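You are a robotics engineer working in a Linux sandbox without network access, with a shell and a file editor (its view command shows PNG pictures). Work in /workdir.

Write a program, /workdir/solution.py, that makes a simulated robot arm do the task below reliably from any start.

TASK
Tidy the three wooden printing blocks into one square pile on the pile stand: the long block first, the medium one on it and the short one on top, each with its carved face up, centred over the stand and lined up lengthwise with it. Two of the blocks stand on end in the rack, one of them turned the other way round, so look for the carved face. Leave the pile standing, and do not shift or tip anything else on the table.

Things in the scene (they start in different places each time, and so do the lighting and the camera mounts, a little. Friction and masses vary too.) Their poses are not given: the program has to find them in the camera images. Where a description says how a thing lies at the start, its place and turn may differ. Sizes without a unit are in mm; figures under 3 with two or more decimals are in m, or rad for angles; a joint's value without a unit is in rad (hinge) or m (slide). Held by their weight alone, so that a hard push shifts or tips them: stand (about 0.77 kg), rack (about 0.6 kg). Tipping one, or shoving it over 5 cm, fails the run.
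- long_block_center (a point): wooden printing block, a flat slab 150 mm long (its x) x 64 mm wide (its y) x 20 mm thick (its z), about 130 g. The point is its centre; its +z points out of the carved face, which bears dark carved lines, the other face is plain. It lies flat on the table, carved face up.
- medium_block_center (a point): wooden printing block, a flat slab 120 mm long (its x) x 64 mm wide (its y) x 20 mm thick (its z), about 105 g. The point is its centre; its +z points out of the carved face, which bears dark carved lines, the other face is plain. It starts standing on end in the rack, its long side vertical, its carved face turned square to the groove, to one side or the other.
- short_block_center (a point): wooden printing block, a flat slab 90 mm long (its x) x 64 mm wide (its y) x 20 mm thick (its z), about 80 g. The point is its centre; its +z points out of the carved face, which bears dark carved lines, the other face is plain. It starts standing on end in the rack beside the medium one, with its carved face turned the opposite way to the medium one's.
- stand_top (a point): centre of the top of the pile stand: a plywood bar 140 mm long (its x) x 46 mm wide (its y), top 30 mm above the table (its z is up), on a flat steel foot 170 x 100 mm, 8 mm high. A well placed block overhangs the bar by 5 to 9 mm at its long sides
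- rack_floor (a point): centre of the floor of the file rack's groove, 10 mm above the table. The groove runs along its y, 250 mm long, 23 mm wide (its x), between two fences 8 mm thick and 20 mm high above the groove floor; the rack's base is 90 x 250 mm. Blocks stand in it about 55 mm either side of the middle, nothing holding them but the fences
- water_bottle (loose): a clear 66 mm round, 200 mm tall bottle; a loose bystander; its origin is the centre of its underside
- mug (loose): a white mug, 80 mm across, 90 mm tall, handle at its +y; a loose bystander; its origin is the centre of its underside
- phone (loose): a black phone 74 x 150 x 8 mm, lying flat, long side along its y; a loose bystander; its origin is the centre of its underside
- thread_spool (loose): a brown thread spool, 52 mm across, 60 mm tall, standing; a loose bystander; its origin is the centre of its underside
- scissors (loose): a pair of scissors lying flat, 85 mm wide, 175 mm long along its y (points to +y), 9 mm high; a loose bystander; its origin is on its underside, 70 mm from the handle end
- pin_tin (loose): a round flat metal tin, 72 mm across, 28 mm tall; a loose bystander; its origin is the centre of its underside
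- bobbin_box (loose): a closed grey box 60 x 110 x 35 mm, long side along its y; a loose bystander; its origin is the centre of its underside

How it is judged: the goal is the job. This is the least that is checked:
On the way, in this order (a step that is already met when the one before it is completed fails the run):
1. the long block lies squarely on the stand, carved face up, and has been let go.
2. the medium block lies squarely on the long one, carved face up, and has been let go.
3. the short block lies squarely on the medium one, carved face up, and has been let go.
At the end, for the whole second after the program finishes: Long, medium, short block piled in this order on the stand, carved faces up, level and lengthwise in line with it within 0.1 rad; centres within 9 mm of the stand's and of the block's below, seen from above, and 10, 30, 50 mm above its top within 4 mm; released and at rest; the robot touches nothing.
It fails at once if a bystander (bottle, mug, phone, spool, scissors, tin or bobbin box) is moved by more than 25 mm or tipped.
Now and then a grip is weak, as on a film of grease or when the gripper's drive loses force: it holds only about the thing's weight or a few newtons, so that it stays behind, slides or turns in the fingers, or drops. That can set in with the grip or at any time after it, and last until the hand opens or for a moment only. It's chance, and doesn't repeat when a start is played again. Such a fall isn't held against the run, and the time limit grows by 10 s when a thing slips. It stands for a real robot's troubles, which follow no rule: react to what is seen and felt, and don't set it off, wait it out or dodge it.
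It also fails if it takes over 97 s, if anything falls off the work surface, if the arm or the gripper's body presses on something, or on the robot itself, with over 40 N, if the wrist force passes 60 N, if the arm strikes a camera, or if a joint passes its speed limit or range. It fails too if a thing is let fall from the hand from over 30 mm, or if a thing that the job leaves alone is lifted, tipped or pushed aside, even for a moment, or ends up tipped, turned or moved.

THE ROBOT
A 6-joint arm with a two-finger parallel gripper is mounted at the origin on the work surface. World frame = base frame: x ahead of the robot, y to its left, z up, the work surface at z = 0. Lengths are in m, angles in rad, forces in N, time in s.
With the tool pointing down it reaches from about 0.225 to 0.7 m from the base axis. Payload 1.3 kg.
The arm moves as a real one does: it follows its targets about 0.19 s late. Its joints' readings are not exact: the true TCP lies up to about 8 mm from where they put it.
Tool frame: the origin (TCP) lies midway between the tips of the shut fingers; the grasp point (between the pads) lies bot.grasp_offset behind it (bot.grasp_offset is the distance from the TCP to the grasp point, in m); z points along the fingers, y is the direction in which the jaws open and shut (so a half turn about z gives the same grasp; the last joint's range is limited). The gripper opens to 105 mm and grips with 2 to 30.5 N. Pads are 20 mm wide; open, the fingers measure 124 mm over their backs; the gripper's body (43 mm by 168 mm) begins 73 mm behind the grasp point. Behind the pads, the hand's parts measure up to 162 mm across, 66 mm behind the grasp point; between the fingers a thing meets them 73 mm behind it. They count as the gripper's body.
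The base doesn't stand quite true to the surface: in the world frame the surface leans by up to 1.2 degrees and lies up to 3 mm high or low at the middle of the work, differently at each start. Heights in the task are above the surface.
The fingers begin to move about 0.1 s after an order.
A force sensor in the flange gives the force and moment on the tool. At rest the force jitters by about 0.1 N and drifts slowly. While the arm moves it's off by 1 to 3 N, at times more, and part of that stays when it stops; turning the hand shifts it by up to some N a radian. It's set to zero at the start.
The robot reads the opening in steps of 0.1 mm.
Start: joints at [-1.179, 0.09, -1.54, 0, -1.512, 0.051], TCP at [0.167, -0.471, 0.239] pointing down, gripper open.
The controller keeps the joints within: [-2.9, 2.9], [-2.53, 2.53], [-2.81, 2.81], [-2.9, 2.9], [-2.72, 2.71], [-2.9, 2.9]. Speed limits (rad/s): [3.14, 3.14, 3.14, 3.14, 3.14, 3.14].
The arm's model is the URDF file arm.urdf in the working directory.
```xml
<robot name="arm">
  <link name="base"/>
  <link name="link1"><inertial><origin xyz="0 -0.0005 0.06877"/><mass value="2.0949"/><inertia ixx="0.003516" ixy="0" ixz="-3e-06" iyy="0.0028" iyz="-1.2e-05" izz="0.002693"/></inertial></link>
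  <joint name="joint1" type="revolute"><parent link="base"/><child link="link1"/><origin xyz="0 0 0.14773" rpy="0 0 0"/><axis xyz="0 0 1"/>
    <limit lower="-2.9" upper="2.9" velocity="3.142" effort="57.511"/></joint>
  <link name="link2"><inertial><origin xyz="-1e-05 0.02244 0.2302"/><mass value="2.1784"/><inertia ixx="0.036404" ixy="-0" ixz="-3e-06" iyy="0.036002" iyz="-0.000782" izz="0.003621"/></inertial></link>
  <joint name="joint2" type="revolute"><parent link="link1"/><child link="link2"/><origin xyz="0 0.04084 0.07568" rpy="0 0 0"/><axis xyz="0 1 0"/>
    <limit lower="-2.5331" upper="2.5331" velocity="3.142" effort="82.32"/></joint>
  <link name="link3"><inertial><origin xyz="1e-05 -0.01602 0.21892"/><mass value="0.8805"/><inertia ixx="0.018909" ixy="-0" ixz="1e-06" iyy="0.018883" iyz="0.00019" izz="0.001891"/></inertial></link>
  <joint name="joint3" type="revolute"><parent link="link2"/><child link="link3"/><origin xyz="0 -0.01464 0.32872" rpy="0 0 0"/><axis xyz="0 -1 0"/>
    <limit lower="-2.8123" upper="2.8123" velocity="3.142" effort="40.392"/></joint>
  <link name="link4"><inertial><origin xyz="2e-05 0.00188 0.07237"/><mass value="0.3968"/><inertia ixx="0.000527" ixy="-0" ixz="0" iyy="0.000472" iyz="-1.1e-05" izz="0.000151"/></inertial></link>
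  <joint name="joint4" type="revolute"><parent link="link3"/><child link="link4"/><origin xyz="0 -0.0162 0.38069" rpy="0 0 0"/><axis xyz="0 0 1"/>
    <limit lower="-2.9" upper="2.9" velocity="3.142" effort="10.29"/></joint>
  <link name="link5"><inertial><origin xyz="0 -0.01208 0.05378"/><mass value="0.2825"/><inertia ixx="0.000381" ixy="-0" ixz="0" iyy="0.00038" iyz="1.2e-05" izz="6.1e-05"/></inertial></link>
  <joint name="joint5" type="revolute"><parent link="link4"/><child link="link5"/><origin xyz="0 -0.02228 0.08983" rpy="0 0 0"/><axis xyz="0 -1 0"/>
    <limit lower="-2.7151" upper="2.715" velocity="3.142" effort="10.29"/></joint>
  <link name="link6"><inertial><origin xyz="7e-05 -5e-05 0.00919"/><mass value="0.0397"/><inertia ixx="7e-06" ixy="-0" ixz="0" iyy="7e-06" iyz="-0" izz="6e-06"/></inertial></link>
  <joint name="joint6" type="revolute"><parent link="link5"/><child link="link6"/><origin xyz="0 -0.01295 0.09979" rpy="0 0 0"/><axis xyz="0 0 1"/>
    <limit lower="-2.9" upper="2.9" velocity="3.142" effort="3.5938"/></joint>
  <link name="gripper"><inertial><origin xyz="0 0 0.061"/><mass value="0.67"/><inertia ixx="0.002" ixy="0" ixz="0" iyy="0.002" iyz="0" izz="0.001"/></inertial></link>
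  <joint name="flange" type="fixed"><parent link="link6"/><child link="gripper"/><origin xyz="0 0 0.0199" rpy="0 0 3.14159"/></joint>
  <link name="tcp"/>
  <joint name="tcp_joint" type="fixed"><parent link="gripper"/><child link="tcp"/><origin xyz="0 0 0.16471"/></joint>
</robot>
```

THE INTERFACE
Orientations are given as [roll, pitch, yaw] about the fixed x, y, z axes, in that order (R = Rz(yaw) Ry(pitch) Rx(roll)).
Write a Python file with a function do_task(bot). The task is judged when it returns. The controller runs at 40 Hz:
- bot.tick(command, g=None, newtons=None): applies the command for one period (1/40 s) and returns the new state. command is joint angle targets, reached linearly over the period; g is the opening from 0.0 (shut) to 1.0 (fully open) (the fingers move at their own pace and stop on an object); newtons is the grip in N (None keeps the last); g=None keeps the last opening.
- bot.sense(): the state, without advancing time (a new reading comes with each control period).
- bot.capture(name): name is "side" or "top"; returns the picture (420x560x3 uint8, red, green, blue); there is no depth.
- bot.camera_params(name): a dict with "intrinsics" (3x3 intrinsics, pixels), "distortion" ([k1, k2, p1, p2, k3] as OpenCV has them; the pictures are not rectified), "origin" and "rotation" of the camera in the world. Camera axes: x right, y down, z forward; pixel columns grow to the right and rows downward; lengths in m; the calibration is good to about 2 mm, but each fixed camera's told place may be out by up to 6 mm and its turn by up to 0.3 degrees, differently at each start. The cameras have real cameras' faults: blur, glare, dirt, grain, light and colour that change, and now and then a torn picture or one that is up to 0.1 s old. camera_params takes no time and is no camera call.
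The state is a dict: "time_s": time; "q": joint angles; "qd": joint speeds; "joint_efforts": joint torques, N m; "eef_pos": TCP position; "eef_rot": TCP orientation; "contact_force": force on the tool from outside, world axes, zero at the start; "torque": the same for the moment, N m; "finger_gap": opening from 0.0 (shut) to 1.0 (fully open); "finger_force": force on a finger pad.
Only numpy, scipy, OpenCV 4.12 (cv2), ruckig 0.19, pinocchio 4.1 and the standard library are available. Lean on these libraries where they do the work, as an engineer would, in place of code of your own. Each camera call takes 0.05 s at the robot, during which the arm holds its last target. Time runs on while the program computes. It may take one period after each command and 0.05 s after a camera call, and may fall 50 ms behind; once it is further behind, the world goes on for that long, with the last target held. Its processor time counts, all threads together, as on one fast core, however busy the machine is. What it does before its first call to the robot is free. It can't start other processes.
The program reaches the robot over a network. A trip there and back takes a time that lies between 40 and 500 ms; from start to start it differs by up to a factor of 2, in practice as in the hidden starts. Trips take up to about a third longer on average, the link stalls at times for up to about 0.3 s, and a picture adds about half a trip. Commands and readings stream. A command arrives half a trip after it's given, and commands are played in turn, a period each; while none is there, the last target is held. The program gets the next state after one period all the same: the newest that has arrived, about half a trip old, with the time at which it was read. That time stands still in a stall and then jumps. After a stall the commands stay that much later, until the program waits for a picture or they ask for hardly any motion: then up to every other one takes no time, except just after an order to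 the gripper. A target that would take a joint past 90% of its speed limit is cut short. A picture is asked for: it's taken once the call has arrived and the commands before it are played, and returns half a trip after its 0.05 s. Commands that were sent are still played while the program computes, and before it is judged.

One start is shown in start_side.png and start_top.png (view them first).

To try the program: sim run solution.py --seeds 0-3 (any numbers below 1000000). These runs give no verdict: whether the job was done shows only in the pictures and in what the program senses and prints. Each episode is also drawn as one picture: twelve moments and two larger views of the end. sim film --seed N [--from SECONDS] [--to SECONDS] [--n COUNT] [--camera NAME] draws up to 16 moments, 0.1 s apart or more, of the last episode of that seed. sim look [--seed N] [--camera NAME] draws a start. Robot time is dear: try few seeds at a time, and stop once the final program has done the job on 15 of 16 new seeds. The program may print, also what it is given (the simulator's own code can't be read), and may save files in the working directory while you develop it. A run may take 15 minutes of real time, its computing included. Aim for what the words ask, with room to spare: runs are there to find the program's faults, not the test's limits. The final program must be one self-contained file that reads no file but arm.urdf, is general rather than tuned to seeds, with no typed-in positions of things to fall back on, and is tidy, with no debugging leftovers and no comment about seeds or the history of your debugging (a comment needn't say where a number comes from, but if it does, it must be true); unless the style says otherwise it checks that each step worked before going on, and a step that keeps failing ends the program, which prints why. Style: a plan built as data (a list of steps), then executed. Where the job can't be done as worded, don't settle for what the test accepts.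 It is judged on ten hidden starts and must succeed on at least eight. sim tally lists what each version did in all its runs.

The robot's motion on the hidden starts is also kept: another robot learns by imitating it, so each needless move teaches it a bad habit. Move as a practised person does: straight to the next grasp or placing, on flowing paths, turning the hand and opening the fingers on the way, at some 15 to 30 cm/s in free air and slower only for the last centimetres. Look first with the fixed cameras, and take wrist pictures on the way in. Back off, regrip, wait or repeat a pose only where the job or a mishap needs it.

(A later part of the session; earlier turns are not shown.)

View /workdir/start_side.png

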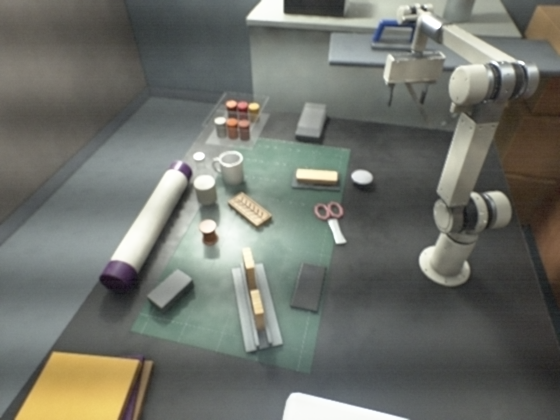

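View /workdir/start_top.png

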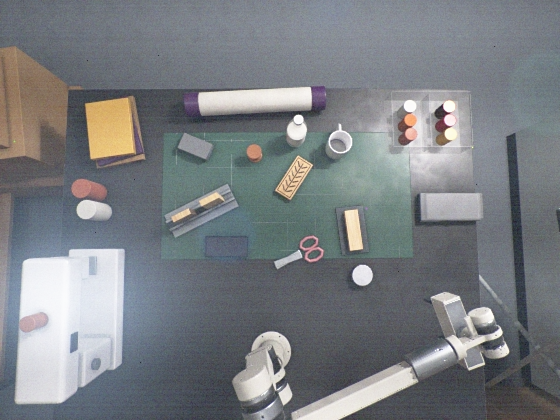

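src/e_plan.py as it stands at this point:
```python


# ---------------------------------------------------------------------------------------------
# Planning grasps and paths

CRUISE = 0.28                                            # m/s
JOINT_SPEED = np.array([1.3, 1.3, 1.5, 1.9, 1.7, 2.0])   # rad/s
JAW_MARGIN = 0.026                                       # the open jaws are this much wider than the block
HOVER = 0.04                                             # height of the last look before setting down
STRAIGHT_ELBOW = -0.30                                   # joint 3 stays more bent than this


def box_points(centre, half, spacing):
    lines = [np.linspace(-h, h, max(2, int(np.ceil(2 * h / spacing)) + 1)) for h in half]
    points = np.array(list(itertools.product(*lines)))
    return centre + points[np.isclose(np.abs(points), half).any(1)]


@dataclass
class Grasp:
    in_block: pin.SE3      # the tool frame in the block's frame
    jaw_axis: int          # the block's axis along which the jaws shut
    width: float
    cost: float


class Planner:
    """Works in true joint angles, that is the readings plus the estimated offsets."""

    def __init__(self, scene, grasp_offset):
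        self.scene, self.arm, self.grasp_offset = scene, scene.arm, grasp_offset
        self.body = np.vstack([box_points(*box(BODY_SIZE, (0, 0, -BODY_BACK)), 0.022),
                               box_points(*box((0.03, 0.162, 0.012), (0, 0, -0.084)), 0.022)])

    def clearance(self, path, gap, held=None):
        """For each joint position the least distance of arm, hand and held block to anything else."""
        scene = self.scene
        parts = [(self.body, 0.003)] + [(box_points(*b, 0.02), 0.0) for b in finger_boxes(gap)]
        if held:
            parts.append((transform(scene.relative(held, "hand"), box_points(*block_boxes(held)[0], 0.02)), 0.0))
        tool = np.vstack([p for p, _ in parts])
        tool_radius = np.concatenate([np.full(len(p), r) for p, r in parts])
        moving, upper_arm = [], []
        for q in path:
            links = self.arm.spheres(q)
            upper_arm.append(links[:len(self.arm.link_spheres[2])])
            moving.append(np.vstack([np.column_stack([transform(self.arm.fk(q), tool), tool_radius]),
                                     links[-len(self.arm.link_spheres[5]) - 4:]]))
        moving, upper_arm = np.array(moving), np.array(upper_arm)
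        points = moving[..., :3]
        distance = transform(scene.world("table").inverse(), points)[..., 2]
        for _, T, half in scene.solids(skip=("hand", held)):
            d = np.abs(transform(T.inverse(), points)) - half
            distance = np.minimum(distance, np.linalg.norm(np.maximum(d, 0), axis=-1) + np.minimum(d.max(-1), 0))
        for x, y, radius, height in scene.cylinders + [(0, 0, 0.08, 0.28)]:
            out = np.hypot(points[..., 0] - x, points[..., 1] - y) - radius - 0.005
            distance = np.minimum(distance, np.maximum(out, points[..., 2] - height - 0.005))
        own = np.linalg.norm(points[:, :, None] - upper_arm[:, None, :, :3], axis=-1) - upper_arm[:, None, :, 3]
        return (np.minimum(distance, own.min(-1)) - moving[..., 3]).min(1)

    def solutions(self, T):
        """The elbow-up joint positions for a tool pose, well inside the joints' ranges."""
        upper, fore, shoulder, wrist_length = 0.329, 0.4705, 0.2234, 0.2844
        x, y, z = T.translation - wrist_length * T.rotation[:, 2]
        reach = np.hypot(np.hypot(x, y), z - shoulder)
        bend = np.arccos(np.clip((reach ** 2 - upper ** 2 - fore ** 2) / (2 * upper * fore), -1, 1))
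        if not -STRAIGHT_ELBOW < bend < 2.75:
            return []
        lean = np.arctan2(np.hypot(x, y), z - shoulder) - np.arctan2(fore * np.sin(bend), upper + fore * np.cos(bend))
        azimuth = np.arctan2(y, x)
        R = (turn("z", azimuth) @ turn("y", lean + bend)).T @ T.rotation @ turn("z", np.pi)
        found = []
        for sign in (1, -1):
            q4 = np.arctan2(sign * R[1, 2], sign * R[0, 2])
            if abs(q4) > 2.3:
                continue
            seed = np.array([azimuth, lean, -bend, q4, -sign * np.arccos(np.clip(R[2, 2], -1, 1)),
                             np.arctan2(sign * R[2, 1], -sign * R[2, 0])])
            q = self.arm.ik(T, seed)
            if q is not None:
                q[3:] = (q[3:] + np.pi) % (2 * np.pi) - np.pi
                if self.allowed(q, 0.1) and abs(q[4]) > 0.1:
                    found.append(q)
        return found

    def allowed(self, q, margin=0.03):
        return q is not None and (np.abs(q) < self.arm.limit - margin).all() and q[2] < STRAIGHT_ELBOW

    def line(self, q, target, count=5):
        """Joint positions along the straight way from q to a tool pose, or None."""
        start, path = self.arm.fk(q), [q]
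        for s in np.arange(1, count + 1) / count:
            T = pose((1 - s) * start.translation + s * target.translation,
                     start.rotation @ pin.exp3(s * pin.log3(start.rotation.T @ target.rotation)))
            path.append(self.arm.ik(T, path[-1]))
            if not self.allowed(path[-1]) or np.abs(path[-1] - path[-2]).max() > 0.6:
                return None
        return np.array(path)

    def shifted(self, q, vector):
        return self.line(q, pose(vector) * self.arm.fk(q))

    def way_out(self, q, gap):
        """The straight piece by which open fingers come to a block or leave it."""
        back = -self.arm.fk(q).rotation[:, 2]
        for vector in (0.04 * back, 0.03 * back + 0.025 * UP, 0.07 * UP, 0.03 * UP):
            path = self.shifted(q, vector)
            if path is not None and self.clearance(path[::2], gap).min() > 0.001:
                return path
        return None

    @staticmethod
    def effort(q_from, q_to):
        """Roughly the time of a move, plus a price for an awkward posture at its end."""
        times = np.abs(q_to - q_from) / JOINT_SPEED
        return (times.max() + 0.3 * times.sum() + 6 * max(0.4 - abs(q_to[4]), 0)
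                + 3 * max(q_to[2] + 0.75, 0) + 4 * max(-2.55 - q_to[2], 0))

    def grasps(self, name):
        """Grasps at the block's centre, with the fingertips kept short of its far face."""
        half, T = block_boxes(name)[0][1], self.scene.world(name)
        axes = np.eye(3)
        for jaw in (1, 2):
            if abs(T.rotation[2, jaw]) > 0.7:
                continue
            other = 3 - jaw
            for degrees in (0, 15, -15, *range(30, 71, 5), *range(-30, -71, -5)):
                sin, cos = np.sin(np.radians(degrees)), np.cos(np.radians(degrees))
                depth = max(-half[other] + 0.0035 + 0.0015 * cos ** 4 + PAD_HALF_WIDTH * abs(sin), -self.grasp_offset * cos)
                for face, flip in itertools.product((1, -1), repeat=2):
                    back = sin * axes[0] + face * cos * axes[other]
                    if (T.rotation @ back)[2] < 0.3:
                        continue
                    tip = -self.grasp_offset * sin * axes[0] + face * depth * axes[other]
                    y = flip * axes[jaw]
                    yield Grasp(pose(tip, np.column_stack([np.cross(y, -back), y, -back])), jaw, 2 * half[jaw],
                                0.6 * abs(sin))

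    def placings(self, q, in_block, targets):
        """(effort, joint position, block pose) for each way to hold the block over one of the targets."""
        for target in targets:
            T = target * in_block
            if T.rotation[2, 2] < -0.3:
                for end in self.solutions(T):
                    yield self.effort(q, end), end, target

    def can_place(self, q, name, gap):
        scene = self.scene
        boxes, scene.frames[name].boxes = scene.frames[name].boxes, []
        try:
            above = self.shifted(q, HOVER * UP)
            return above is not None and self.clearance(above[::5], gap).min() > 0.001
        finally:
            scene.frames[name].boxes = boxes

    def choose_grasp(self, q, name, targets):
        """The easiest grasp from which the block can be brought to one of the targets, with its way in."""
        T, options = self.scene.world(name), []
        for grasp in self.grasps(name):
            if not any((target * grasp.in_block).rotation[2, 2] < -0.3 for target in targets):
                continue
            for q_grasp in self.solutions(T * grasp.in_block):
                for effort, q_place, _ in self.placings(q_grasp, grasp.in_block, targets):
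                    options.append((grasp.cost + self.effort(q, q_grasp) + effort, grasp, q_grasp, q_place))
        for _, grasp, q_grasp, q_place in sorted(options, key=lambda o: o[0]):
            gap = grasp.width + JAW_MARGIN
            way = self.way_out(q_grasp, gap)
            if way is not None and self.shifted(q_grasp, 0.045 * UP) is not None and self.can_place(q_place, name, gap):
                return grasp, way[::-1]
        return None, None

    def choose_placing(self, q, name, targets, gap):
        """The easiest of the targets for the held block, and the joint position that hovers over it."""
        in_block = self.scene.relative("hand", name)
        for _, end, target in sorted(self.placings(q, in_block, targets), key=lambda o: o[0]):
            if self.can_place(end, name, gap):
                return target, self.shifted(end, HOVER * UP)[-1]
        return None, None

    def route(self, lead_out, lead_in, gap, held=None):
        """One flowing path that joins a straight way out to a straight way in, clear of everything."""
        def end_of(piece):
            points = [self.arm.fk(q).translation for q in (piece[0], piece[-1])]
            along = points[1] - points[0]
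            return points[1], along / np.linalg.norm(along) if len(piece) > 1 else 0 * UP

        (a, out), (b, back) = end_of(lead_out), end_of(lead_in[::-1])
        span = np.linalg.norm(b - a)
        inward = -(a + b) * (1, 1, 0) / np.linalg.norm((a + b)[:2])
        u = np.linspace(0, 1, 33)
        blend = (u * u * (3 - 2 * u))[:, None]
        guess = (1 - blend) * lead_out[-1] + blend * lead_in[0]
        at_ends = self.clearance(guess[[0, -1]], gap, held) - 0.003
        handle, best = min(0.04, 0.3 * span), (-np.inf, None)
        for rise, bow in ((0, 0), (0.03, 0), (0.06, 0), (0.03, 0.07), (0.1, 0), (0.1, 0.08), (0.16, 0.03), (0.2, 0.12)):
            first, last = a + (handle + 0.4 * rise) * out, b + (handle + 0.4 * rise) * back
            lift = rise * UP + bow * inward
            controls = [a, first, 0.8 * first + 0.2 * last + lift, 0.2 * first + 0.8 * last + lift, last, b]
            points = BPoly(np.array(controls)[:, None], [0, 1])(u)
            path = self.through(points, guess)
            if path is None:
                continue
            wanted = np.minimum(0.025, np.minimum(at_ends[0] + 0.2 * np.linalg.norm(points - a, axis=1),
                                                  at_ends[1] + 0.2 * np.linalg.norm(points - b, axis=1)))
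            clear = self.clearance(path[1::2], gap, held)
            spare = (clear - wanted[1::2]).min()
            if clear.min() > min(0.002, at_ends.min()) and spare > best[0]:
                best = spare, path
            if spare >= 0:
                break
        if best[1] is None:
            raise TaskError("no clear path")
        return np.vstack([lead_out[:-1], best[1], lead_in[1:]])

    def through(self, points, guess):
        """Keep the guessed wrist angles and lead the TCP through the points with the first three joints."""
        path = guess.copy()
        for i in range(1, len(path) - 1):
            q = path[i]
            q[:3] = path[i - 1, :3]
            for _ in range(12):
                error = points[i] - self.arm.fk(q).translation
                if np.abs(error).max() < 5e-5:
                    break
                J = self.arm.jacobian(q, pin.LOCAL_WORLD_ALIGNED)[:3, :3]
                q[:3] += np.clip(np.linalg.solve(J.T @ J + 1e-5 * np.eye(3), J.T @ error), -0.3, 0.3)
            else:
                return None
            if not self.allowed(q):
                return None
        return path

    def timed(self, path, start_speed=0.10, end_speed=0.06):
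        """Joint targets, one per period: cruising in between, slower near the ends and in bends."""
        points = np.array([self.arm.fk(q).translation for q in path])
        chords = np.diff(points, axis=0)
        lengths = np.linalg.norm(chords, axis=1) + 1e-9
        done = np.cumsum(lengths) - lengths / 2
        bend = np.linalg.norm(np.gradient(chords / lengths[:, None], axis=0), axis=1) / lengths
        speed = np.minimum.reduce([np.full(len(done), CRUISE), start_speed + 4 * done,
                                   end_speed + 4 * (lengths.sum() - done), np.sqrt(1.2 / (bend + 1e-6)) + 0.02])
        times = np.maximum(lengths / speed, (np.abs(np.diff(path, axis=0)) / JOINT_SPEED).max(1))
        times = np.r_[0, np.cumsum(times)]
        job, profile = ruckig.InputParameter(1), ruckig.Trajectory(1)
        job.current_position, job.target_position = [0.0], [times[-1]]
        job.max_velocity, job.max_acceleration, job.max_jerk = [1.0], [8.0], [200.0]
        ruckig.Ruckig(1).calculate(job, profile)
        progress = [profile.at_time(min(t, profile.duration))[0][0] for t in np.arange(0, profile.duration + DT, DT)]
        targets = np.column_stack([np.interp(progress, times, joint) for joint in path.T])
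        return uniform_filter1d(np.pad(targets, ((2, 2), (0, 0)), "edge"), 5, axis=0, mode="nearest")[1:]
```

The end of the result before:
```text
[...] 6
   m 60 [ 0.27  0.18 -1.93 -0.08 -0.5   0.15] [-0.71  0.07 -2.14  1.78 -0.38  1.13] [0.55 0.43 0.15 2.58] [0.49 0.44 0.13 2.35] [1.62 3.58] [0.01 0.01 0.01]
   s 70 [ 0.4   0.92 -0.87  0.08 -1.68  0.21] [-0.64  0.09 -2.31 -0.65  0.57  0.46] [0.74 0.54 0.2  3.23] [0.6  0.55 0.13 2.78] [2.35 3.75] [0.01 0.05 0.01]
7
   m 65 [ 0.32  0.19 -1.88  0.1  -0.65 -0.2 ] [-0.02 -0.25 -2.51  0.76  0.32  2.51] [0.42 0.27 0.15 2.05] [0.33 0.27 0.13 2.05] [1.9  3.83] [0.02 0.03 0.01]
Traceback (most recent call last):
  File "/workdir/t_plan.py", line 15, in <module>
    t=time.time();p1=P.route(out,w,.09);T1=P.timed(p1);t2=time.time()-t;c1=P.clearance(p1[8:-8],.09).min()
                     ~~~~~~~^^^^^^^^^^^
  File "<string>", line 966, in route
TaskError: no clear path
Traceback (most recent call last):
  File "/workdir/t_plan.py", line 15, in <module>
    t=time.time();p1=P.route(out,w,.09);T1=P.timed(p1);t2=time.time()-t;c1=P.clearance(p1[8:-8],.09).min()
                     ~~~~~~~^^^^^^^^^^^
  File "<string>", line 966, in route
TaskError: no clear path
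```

```bash
cd /workdir; export OMP_NUM_THREADS=1; cp src/e_plan.py /tmp/e.py; sed -i 's/^            spare = (clear - wanted\[1::2\]).min()/&; print("      ",rise,bow,(clear*1e3).round(),(at_ends*1e3).round())/; s/^            path = self.through(points, guess)/&; path is None and print("      none",rise,bow)/' src/e_plan.py; python3 t_plan.py 2>&1 | head -40; cp /tmp/e.py src/e_plan.py
```

```text
0
       0 0 [204. 202. 196. 188. 178. 165. 150. 134. 118. 101.  85.  72.  69.  56.  44.  33.] [202.  25.]
       0 0 [42. 43. 43. 45. 46. 46. 47. 50. 47. 44. 43. 42. 41. 41. 40. 40.] [39. 37.]
   l 0 [-0.55  0.48 -1.6   0.01 -1.07 -0.3 ] [-0.28  0.36 -1.59  0.01 -1.2   0.16] [0.44 0.41 0.24 2.12] [0.21 0.17 0.08 1.38] [4.39 4.  ] [0.03 0.01 0.01]
       0 0 [33. 41. 49. 56. 61. 66. 73. 64. 34.  4. -9. -2. -7.  1.  9. 13.] [25. 10.]
       0.03 0 [35. 48. 61. 73. 83. 91. 96. 66. 38. 19. 16. 12.  9.  1.  9. 13.] [25. 10.]
       0.06 0 [ 37.  54.  72.  89. 104. 116. 104.  79.  59.  48.  42.  34.  26.  12.   9.  13.] [25. 10.]
       0.03 0.07 [35. 48. 61. 73. 83. 91. 98. 79. 57. 41. 25. 12.  5.  7. 11. 13.] [25. 10.]
       0.1 0 [ 39.  63.  88. 112. 120. 118. 121. 108.  94.  85.  76.  63.  47.  28.  11.  13.] [25. 10.]
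       0.1 0.08 [ 39.  64.  88. 112. 133. 147. 131. 117. 104.  92.  78.  62.  44.  26.  13.  13.] [25. 10.]
       0.16 0.03 [ 43.  76. 111. 132. 133. 155. 166. 160. 152. 142. 127. 105.  79.  50.  21.  13.] [25. 10.]
       0.2 0.12 [ 46.  86. 127. 158. 167. 193. 209. 208. 201. 186. 163. 134. 101.  64.  29.  13.] [25. 10.]
       0 0 [31. 39. 44. 46. 48. 50. 53. 58. 77. 61. 41. 36. 37. 38. 39. 40.] [22. 37.]
   m 70 [ 0.28  0.73 -1.15 -0.06 -1.6  -0.2 ] [-0.15 -0.04 -2.42  0.58  0.51 -0.41] [0.63 0.29 0.28 2.83] [0.35 0.3  0.13 2.05] [2.1  3.63] [0.02 0.08 0.01]
      none 0 0
      none 0.03 0
      none 0.06 0
      none 0.03 0.07
      none 0.1 0
      none 0.1 0.08
      none 0.16 0.03
      none 0.2 0.12
Traceback (most recent call last):
  File "/workdir/t_plan.py", line 15, in <module>
    t=time.time();p1=P.route(out,w,.09);T1=P.timed(p1);t2=time.time()-t;c1=P.clearance(p1[8:-8],.09).min()
                     ~~~~~~~^^^^^^^^^^^
  File "<string>", line 966, in route
TaskError: no clear path
```

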